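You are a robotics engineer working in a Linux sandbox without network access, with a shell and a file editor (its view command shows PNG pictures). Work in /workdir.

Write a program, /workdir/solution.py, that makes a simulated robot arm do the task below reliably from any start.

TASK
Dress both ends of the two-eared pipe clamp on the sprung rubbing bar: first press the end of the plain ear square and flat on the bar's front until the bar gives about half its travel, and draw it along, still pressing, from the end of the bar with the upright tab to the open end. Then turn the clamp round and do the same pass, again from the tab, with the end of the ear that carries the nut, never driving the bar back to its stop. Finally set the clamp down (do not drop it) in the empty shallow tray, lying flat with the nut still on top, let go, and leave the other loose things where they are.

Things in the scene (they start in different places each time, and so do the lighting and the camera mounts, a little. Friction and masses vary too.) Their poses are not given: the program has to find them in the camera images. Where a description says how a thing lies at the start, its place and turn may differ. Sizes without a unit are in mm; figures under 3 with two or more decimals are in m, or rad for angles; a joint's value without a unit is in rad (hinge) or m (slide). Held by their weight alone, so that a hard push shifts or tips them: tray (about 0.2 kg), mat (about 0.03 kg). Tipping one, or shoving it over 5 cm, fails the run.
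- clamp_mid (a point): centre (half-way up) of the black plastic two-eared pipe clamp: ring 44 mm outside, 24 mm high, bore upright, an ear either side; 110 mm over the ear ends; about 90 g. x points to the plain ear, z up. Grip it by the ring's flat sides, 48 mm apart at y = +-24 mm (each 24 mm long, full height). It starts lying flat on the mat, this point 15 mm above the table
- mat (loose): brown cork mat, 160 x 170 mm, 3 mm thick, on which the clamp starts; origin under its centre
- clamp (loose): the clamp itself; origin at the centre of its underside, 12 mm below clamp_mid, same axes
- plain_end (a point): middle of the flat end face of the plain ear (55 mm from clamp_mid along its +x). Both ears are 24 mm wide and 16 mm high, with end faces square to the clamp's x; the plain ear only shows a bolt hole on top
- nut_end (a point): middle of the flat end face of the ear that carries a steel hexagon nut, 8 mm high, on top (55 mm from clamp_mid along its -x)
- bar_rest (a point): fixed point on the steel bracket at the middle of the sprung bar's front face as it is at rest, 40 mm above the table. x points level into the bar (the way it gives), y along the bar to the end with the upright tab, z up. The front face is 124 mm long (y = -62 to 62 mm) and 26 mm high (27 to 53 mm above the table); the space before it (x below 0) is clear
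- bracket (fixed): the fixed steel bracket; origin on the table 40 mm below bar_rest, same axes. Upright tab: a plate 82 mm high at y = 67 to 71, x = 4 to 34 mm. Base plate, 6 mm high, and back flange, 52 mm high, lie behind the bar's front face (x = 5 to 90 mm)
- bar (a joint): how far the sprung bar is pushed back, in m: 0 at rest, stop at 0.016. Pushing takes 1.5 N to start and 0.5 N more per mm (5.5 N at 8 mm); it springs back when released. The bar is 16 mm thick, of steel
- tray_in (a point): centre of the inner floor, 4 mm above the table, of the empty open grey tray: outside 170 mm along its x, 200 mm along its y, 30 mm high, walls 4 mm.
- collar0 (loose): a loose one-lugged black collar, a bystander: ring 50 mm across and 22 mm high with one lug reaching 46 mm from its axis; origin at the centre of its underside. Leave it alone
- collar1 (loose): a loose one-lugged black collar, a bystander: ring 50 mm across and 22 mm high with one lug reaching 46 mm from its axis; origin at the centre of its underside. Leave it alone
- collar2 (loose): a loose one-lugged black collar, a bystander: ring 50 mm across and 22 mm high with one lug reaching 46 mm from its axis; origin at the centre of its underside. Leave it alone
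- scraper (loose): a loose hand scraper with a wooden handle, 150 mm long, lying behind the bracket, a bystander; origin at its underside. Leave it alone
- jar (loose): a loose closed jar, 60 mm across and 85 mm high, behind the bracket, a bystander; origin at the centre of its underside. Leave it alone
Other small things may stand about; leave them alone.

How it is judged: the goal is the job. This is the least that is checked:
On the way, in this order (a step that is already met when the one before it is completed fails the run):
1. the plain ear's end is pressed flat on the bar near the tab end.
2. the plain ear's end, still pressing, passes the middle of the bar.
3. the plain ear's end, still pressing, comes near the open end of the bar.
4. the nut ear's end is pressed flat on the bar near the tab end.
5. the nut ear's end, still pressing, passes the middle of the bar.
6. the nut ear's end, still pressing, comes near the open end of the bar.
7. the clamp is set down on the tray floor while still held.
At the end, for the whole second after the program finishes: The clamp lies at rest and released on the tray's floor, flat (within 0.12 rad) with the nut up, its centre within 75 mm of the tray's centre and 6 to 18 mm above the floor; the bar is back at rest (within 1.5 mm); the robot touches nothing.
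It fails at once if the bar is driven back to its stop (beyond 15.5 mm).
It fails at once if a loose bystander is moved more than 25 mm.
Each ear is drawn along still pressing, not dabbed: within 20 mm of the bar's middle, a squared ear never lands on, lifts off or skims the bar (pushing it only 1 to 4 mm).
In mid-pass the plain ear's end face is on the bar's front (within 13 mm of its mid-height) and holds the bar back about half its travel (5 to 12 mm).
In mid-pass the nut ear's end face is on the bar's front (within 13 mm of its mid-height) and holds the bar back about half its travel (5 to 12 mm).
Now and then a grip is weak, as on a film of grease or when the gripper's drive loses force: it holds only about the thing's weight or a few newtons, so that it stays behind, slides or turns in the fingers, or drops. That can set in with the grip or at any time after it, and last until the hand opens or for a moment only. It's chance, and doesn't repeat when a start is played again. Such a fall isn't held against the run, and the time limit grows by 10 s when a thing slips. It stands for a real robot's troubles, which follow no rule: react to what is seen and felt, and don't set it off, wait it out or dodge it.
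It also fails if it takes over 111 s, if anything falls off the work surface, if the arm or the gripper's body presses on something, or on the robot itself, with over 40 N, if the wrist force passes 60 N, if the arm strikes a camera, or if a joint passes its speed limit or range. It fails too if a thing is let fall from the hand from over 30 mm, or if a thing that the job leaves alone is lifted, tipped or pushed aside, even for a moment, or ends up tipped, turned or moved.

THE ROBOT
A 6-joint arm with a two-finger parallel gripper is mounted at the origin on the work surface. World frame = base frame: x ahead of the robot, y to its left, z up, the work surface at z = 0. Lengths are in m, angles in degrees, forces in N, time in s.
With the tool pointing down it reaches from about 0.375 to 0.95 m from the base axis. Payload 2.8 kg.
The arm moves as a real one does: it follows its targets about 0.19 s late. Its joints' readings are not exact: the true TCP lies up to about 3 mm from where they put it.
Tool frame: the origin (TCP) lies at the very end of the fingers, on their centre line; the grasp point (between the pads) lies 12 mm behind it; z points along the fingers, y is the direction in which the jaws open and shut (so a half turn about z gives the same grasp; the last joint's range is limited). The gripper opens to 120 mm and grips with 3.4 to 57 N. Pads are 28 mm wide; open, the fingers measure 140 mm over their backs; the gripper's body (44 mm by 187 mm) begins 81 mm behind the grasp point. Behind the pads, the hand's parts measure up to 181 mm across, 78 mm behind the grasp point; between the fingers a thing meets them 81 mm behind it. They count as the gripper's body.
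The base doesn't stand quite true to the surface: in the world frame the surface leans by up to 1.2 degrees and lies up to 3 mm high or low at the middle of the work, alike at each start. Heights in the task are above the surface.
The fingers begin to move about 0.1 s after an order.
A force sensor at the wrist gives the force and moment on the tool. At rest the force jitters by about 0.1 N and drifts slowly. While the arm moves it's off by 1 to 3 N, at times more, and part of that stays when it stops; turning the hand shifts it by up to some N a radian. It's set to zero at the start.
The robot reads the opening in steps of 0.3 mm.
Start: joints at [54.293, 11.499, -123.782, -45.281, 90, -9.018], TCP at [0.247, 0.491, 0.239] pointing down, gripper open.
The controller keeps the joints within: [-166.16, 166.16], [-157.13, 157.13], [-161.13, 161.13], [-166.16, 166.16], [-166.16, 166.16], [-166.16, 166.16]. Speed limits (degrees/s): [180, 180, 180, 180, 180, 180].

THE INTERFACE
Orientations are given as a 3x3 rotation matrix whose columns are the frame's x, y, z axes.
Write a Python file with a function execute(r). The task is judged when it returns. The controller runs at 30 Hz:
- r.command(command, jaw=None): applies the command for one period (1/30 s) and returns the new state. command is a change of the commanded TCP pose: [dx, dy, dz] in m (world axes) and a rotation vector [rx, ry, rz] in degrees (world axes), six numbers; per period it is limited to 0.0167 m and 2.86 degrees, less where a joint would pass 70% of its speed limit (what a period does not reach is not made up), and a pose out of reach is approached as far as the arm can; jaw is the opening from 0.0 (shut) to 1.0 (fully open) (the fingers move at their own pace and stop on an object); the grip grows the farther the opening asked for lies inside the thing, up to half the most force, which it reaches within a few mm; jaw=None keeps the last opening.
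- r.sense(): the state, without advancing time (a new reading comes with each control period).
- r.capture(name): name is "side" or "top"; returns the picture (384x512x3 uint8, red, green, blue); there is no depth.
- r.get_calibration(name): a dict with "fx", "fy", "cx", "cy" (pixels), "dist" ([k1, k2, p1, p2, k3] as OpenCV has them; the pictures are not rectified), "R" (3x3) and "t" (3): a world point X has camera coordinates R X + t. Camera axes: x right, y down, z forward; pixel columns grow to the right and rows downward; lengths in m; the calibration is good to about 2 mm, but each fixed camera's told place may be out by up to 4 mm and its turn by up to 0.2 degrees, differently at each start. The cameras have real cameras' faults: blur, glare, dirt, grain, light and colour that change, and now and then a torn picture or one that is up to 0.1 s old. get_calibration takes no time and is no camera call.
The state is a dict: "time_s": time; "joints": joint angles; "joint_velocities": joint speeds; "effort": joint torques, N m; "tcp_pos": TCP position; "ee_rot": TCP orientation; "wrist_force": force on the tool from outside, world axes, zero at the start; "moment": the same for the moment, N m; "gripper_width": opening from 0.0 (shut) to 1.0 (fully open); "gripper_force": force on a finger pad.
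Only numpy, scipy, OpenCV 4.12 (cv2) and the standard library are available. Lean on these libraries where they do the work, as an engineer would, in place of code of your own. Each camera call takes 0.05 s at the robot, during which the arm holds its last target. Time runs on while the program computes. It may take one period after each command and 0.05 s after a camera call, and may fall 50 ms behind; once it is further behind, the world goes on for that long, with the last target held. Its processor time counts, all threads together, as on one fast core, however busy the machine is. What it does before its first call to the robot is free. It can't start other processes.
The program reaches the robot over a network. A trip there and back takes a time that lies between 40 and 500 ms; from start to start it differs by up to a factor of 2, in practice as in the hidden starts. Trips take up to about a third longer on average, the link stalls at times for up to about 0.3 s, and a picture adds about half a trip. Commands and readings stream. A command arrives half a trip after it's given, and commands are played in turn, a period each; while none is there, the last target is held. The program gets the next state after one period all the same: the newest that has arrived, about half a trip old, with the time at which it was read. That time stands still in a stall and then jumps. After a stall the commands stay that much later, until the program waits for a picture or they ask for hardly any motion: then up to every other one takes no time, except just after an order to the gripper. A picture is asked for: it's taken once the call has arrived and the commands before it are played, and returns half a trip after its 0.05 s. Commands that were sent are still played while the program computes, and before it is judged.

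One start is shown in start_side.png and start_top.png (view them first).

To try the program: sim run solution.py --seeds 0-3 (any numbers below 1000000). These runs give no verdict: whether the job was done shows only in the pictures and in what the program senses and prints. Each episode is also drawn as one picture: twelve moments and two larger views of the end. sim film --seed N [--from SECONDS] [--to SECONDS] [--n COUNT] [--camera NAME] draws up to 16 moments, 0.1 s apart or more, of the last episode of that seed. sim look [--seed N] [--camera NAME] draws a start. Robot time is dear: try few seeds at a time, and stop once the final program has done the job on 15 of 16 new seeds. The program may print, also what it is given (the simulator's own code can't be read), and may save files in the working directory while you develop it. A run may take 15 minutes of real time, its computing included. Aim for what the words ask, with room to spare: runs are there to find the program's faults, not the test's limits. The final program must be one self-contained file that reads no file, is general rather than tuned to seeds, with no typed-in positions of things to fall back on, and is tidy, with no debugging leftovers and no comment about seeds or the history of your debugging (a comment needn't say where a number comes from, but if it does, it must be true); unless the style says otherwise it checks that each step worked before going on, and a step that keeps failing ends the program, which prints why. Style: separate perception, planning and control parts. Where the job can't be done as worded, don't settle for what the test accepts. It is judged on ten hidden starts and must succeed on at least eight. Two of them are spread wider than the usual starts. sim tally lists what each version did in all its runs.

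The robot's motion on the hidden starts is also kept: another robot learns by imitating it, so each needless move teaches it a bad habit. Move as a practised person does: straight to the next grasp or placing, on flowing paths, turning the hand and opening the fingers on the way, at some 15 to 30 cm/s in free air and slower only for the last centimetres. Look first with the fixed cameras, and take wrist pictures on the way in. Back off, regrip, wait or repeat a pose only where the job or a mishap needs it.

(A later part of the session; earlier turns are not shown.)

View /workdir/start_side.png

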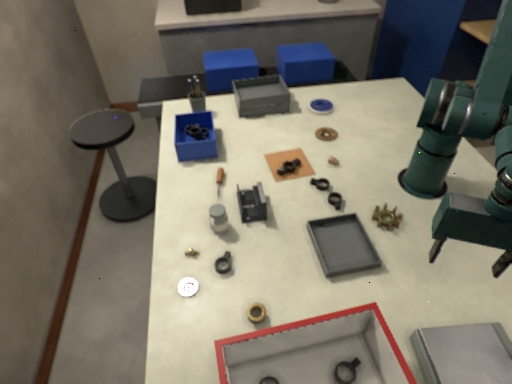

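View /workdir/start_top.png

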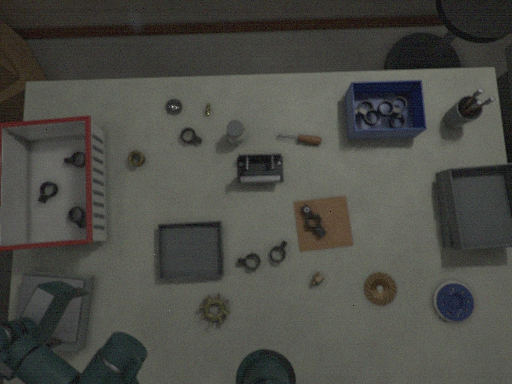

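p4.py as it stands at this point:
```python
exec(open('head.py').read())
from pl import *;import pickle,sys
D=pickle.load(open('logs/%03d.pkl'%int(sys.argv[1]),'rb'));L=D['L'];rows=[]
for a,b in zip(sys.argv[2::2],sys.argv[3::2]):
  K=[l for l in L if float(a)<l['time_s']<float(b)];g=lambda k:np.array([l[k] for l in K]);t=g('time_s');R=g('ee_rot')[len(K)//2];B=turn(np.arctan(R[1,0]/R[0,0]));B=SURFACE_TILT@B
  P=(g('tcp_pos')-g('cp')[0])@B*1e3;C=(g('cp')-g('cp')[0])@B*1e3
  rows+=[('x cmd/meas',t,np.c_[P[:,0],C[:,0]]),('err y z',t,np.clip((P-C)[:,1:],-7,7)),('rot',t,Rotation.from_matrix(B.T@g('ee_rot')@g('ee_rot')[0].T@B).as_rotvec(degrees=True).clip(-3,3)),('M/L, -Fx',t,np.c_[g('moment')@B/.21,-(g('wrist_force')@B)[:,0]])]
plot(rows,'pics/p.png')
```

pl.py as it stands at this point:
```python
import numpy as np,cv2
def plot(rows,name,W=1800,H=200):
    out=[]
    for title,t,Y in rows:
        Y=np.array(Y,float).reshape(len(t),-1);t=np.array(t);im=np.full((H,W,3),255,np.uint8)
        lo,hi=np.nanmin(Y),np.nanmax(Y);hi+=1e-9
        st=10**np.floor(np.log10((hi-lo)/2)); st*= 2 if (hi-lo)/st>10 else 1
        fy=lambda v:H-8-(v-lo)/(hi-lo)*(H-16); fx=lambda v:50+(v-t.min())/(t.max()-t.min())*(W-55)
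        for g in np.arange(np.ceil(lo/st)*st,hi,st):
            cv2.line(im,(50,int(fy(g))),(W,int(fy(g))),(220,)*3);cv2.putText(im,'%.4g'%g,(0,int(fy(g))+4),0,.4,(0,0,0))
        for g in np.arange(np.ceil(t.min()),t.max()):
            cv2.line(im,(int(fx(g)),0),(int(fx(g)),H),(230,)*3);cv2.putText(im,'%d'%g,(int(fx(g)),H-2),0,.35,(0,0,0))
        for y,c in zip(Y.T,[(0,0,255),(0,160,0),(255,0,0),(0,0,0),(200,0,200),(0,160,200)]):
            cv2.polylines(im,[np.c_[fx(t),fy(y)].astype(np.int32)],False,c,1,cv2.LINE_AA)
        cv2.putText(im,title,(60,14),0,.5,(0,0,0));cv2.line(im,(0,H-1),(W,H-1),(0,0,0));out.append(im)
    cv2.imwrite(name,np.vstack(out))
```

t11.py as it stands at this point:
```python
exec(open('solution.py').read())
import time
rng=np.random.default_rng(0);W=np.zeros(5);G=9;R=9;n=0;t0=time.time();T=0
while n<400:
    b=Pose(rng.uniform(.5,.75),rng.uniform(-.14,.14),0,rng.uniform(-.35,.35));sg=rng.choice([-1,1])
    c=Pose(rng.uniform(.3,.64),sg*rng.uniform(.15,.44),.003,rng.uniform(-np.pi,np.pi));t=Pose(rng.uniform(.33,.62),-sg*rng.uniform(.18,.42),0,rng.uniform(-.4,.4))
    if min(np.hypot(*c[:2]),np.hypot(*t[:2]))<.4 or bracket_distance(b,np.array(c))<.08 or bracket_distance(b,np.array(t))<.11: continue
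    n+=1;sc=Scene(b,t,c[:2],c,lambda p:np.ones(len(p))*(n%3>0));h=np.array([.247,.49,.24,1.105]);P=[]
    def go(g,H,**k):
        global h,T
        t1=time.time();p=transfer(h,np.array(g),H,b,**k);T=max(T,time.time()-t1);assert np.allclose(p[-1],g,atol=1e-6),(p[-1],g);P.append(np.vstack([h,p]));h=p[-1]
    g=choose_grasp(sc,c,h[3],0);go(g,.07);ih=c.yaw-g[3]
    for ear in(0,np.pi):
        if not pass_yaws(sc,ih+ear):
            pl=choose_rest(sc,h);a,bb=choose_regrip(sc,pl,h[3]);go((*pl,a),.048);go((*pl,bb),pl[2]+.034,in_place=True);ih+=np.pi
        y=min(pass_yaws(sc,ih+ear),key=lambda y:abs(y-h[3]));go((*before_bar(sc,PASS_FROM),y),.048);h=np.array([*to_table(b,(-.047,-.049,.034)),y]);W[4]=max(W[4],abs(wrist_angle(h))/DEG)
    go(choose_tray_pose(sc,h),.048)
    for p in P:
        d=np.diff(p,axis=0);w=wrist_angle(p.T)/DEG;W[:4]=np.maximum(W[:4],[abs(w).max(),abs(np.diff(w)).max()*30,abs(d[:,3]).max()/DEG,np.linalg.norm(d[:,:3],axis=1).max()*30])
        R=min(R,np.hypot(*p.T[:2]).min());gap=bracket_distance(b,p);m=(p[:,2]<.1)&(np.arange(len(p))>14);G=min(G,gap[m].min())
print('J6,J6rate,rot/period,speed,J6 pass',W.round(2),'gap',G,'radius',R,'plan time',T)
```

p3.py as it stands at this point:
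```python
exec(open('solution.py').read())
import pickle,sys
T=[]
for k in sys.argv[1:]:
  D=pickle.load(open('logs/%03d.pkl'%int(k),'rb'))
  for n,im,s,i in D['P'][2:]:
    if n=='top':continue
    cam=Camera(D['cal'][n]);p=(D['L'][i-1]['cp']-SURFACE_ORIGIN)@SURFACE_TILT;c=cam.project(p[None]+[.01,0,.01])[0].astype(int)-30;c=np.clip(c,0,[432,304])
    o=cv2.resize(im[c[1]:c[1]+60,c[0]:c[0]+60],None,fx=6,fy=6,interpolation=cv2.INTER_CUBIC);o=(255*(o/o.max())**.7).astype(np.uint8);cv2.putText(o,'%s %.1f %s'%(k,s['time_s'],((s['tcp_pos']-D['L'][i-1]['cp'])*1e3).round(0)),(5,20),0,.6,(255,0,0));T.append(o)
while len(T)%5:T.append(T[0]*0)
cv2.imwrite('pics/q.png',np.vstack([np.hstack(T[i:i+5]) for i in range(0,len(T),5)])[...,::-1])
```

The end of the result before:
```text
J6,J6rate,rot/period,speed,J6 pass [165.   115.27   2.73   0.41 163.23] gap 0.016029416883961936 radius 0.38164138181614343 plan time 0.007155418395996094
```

```bash
cd /workdir; cat >> t11.py <<'E'
E
sed -i 's/;G=min(G,gap\[m\].min())/;G=min(G,gap[m].min());i=np.where(m,gap,9).argmin();(gap[i]<.066) and print([q is p for q in P].index(True),len(P),"gap %.3f z %.3f"%(gap[i],p[i,2]),to_local(b,p[0,:3]).round(2),to_local(b,p[-1,:3]).round(2),to_local(b,p[i,:3]).round(2))/' t11.py; python3 t11.py | head -40
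```

```text
0 4 gap 0.046 z 0.098 [-0.19  0.65  0.24] [ 0.03 -0.19  0.01] [ 0.   -0.12  0.1 ]
0 6 gap 0.052 z 0.098 [-0.31  0.46  0.24] [ 0.1  -0.21  0.01] [ 0.12 -0.11  0.1 ]
0 4 gap 0.016 z 0.098 [-0.16  0.64  0.24] [ 0.04 -0.16  0.01] [ 0.01 -0.09  0.1 ]
J6,J6rate,rot/period,speed,J6 pass [165.   115.27   2.73   0.41 163.23] gap 0.016029416883961936 radius 0.38164138181614343 plan time 0.004187107086181641
```

```bash
cd /workdir; grep -n "DBG\|watch_grip" solution.py; awk 'length>120{print NR}' solution.py; sim run solution.py --seeds 100-107
```

```text
seed 100: ran (30.67 s, 0.47 s of it while the program computed)
  peaks (forces smoothed over 0.04 s; joint_speed as a share of its limit): {'wrist_N': 7.04, 'joint_speed': 0.58}
  printed:
    Pass made with the bar held back 6.6 to 10.2 mm.
    Pass made with the bar held back 6.2 to 10.2 mm.
    Both ears dressed; the clamp lies in the tray.
seed 101: ran (31.58 s, 0.38 s of it while the program computed)
  peaks (forces smoothed over 0.04 s; joint_speed as a share of its limit): {'wrist_N': 23.55, 'joint_speed': 0.5}
  printed:
    Pass made with the bar held back 6.4 to 8.5 mm.
    Pass made with the bar held back 6.5 to 8.1 mm.
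    Both ears dressed; the clamp lies in the tray.
seed 102: ran (31.39 s, 0.62 s of it while the program computed)
  peaks (forces smoothed over 0.04 s; joint_speed as a share of its limit): {'wrist_N': 6.9, 'joint_speed': 0.54}
  printed:
    Pass made with the bar held back 6.4 to 10.1 mm.
    Pass made with the bar held back 6.4 to 10.2 mm.
    Both ears dressed; the clamp lies in the tray.
seed 103: ran (33.22 s, 0.46 s of it while the program computed)
  peaks (forces smoothed over 0.04 s; joint_speed as a share of its limit): {'wrist_N': 6.95, 'joint_speed': 0.63}
  printed:
    Pass made with the bar held back 6.2 to 8.9 mm.
    Pass made with the bar held back 6.6 to 9.1 mm.
    Both ears dressed; the clamp lies in the tray.
seed 104: ran (36.15 s, 0.54 s of it while the program computed)
  peaks (forces smoothed over 0.04 s; joint_speed as a share of its limit): {'wrist_N': 6.7, 'joint_speed': 0.57}
  printed:
    Pass made with the bar held back 6.3 to 9.8 mm.
    dressing the nut ear: the clamp has slipped from the pads (at 18.5 s)
    Pass made with the bar held back 6.5 to 10.0 mm.
    Both ears dressed; the clamp lies in the tray.
seed 105: ran (37.58 s, 0.74 s of it while the program computed)
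  peaks (forces smoothed over 0.04 s; joint_speed as a share of its limit): {'wrist_N': 20.27, 'joint_speed': 0.51}
  printed:
    Pass made with the bar held back 6.6 to 10.4 mm.
    dressing the nut ear: the clamp has slipped from the pads (at 20.4 s)
    Pass made with the bar held back 6.5 to 12.0 mm.
    Both ears dressed; the clamp lies in the tray.
seed 106: ran (31.37 s, 0.33 s of it while the program computed)
  peaks (forces smoothed over 0.04 s; joint_speed as a share of its limit): {'wrist_N': 6.96, 'joint_speed': 0.49}
  printed:
    Pass made with the bar held back 6.6 to 10.1 mm.
    Pass made with the bar held back 6.6 to 10.3 mm.
    Both ears dressed; the clamp lies in the tray.
seed 107: ran (31.3 s, 0.58 s of it while the program computed)
  peaks (forces smoothed over 0.04 s; joint_speed as a share of its limit): {'wrist_N': 7.06, 'joint_speed': 0.5}
  printed:
    Pass made with the bar held back 6.7 to 8.3 mm.
    Pass made with the bar held back 6.4 to 8.3 mm.
    Both ears dressed; the clamp lies in the tray.
seed 100 drawn, picture: /workdir/pics/film_42_100.png
seed 101 drawn, picture: /workdir/pics/film_42_101.png
seed 102 drawn, picture: /workdir/pics/film_42_102.png
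seed 103 drawn, picture: /workdir/pics/film_42_103.png
seed 104 drawn, picture: /workdir/pics/film_42_104.png
seed 105 drawn, picture: /workdir/pics/film_42_105.png
seed 106 drawn, picture: /workdir/pics/film_42_106.png
seed 107 drawn, picture: /workdir/pics/film_42_107.png
8 run
```

```bash
cd /workdir; sim film --seed 105 --from 19 --to 34.5 --n 16; cat > ends.py <<'E'
import cv2,sys,numpy as np,glob
T=[]
for s in sys.argv[1:]:
    f=sorted(glob.glob('pics/film_*_%s.png'%s),key=lambda x:int(x.split('_')[1]))[-1];im=cv2.imread(f)[675+100:675+420,600+130:600+480];im=cv2.resize(im,None,fx=1.4,fy=1.4,interpolation=cv2.INTER_CUBIC);cv2.putText(im,s,(5,20),0,.7,(0,0,255),2);T.append(im)
while len(T)%4:T.append(T[0]*0)
cv2.imwrite('pics/q.png',np.vstack([np.hstack(T[i:i+4]) for i in range(0,len(T),4)]))
E
python3 ends.py 100 101 102 103 104 105 106 107; sim run dev.py --seeds 105; ls logs | tail -1
```

View /workdir/pics/q.png

View /workdir/pics/part_2_105.png

```text
picture: /workdir/pics/part_2_105.png
seed 105: ran (31.84 s, 0.67 s of it while the program computed)
  peaks (forces smoothed over 0.04 s; joint_speed as a share of its limit): {'wrist_N': 9.29, 'joint_speed': 0.51}
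  printed:
    DBG q [ 0.58  0.77  0.82 46.16  3.11]
    DBG scene [[0.662, 0.087, 0.0, 0.002], [0.504, 0.21, 0.0, 0.14], [0.542, -0.279, 0.003, 0.982]]
    DBG grip 5.5 width 47.8 force 28.5 lag 0.3
    DBG held [-5.5 -1.3 -5.1  2.5 -2. ] 0.47
    DBG pass t 12.7 touch 1.3 exp 5.1 start 45.0 give 8.0..10.6 dz -4.9..-0.4 slide 2.0..2.4 yend -42.5
    Pass made with the bar held back 6.5 to 10.6 mm.
    DBG down 15.7 dz 0.9 force 2.6
    DBG grip 19.6 width 47.8 force 28.5 lag 0.2
    DBG held [-6.8 -1.9  3.3  1.4 -0.2] 0.42
    DBG pass t 26.4 touch -4.3 exp -3.3 start 45.0 give 7.9..10.2 dz -4.9..0.4 slide 0.0..0.4 yend -42.8
    Pass made with the bar held back 6.2 to 10.2 mm.
    DBG down 29.0 dz 0.2 force 4.1
    Both ears dressed; the clamp lies in the tray.
    log 15
seed 105 drawn, picture: /workdir/pics/film_43_105.png
1 run
015.pkl
```

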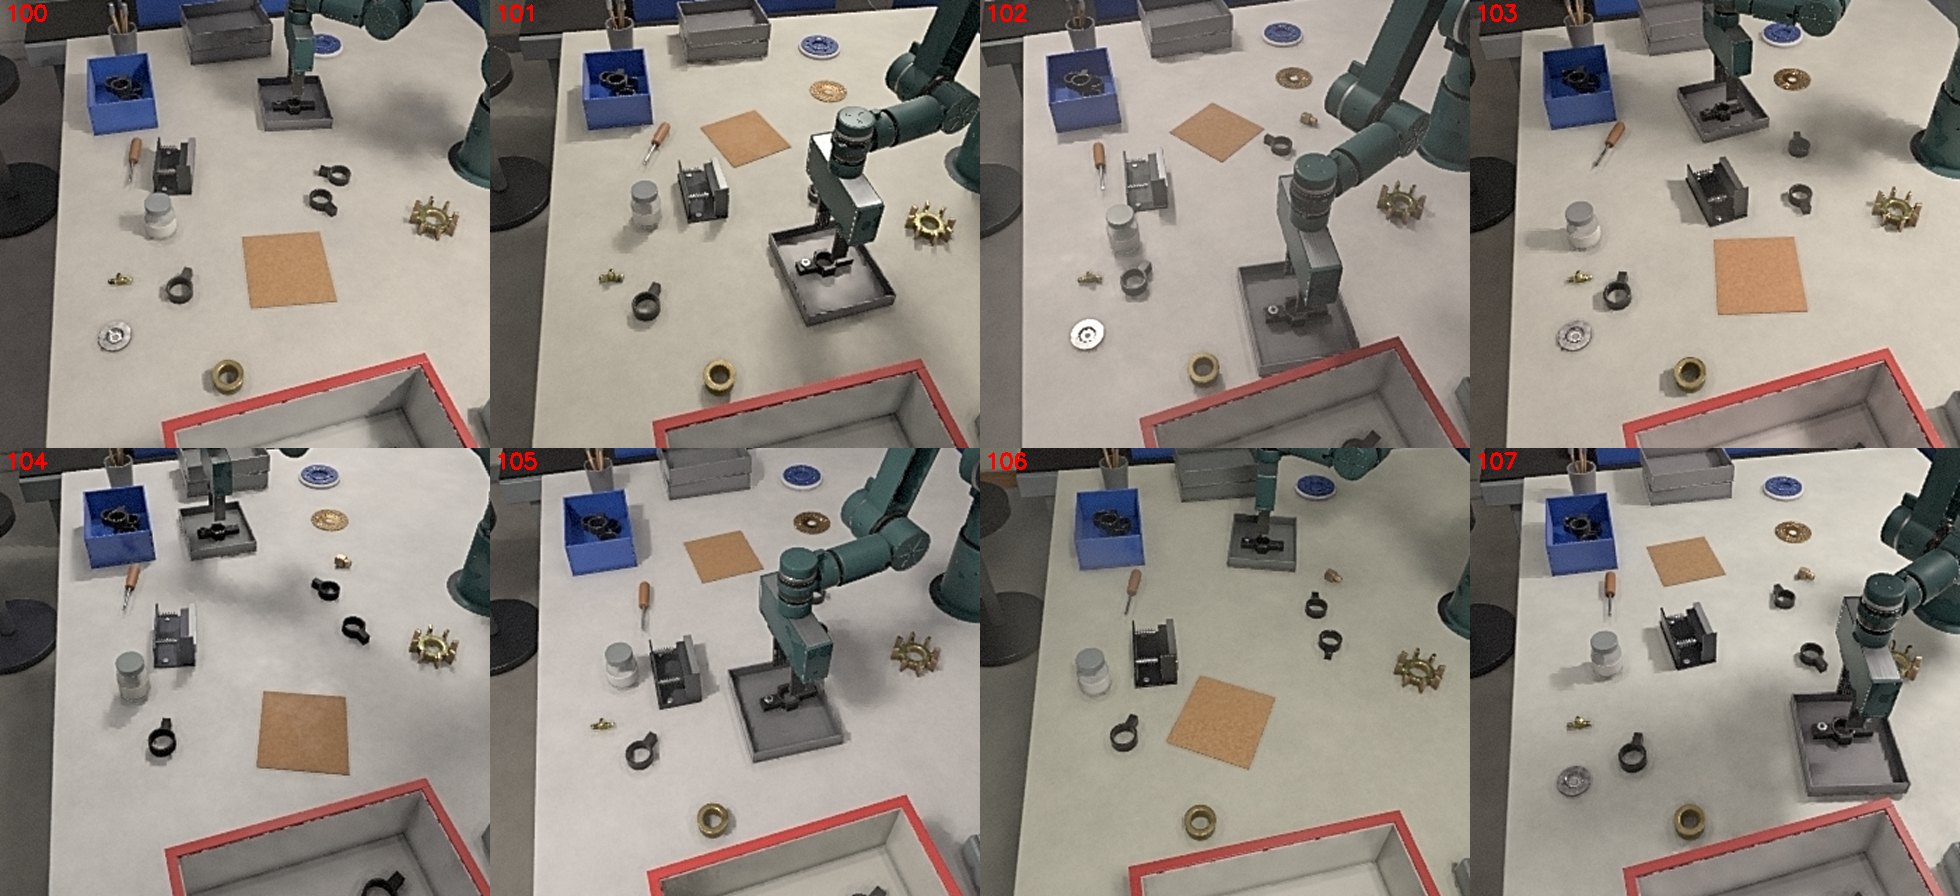

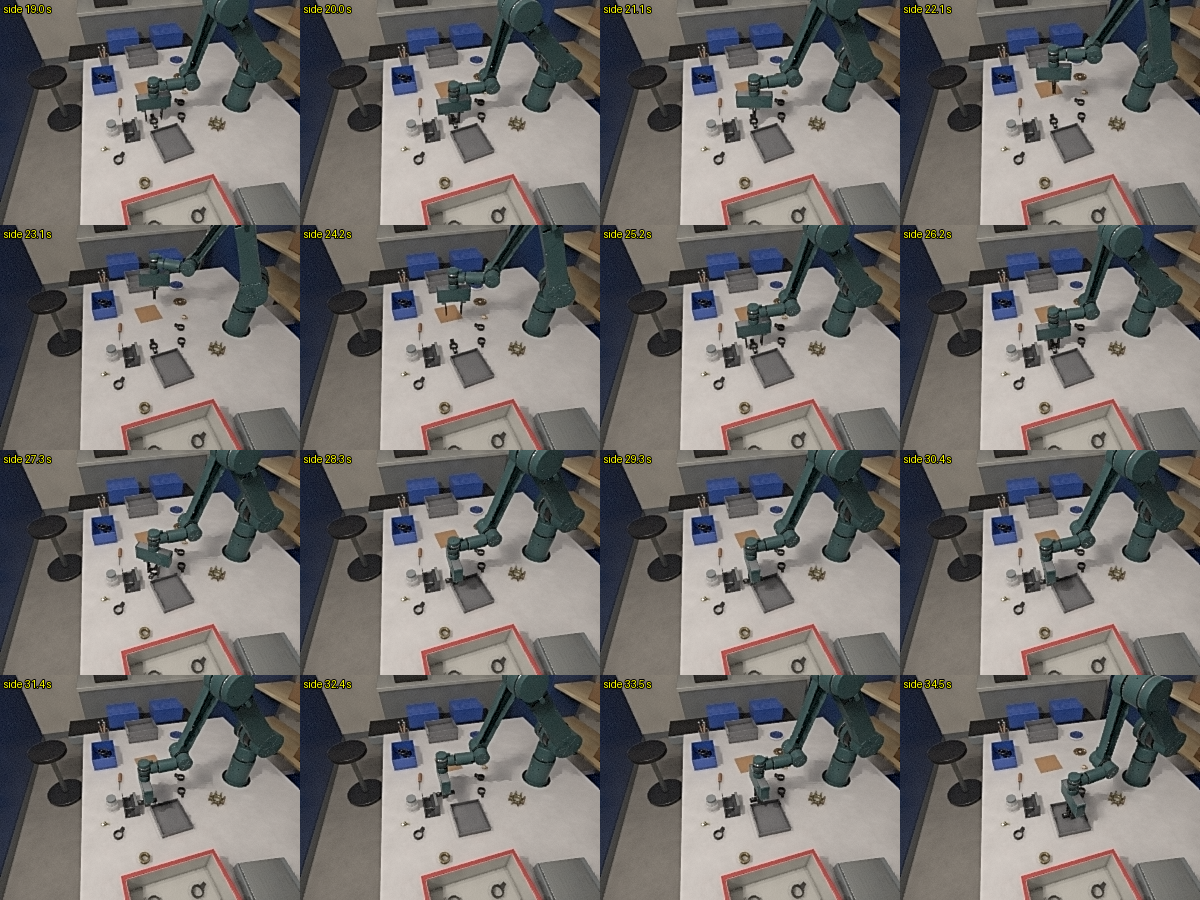

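```bash
cd /workdir; python3 p4.py 15 9.6 13.2 23.4 26.9; python3 - <<'E'
import pickle,numpy as np
from pl import *
exec(open('head.py').read())
rows=[]
L=pickle.load(open('logs/015.pkl','rb'))['L']
for a,b in((9.6,13.2),(23.4,26.9)):
    K=[l for l in L if a<l['time_s']<b];g=lambda k:np.array([l[k] for l in K]);t=g('time_s');P=(g('tcp_pos')-SURFACE_ORIGIN)@SURFACE_TILT*1e3;C=(g('cp')-SURFACE_ORIGIN)@SURFACE_TILT*1e3
    rows+=[('z',t,np.c_[P[:,2],C[:,2]]),('y',t,P[:,1]-87),('Fz',t,g('wrist_force')[:,2]),('J234',t,g('joints')[:,1:4]-g('joints')[30,1:4])]
plot(rows,'pics/q.png')
E
```

View /workdir/pics/p.png

View /workdir/pics/q.png

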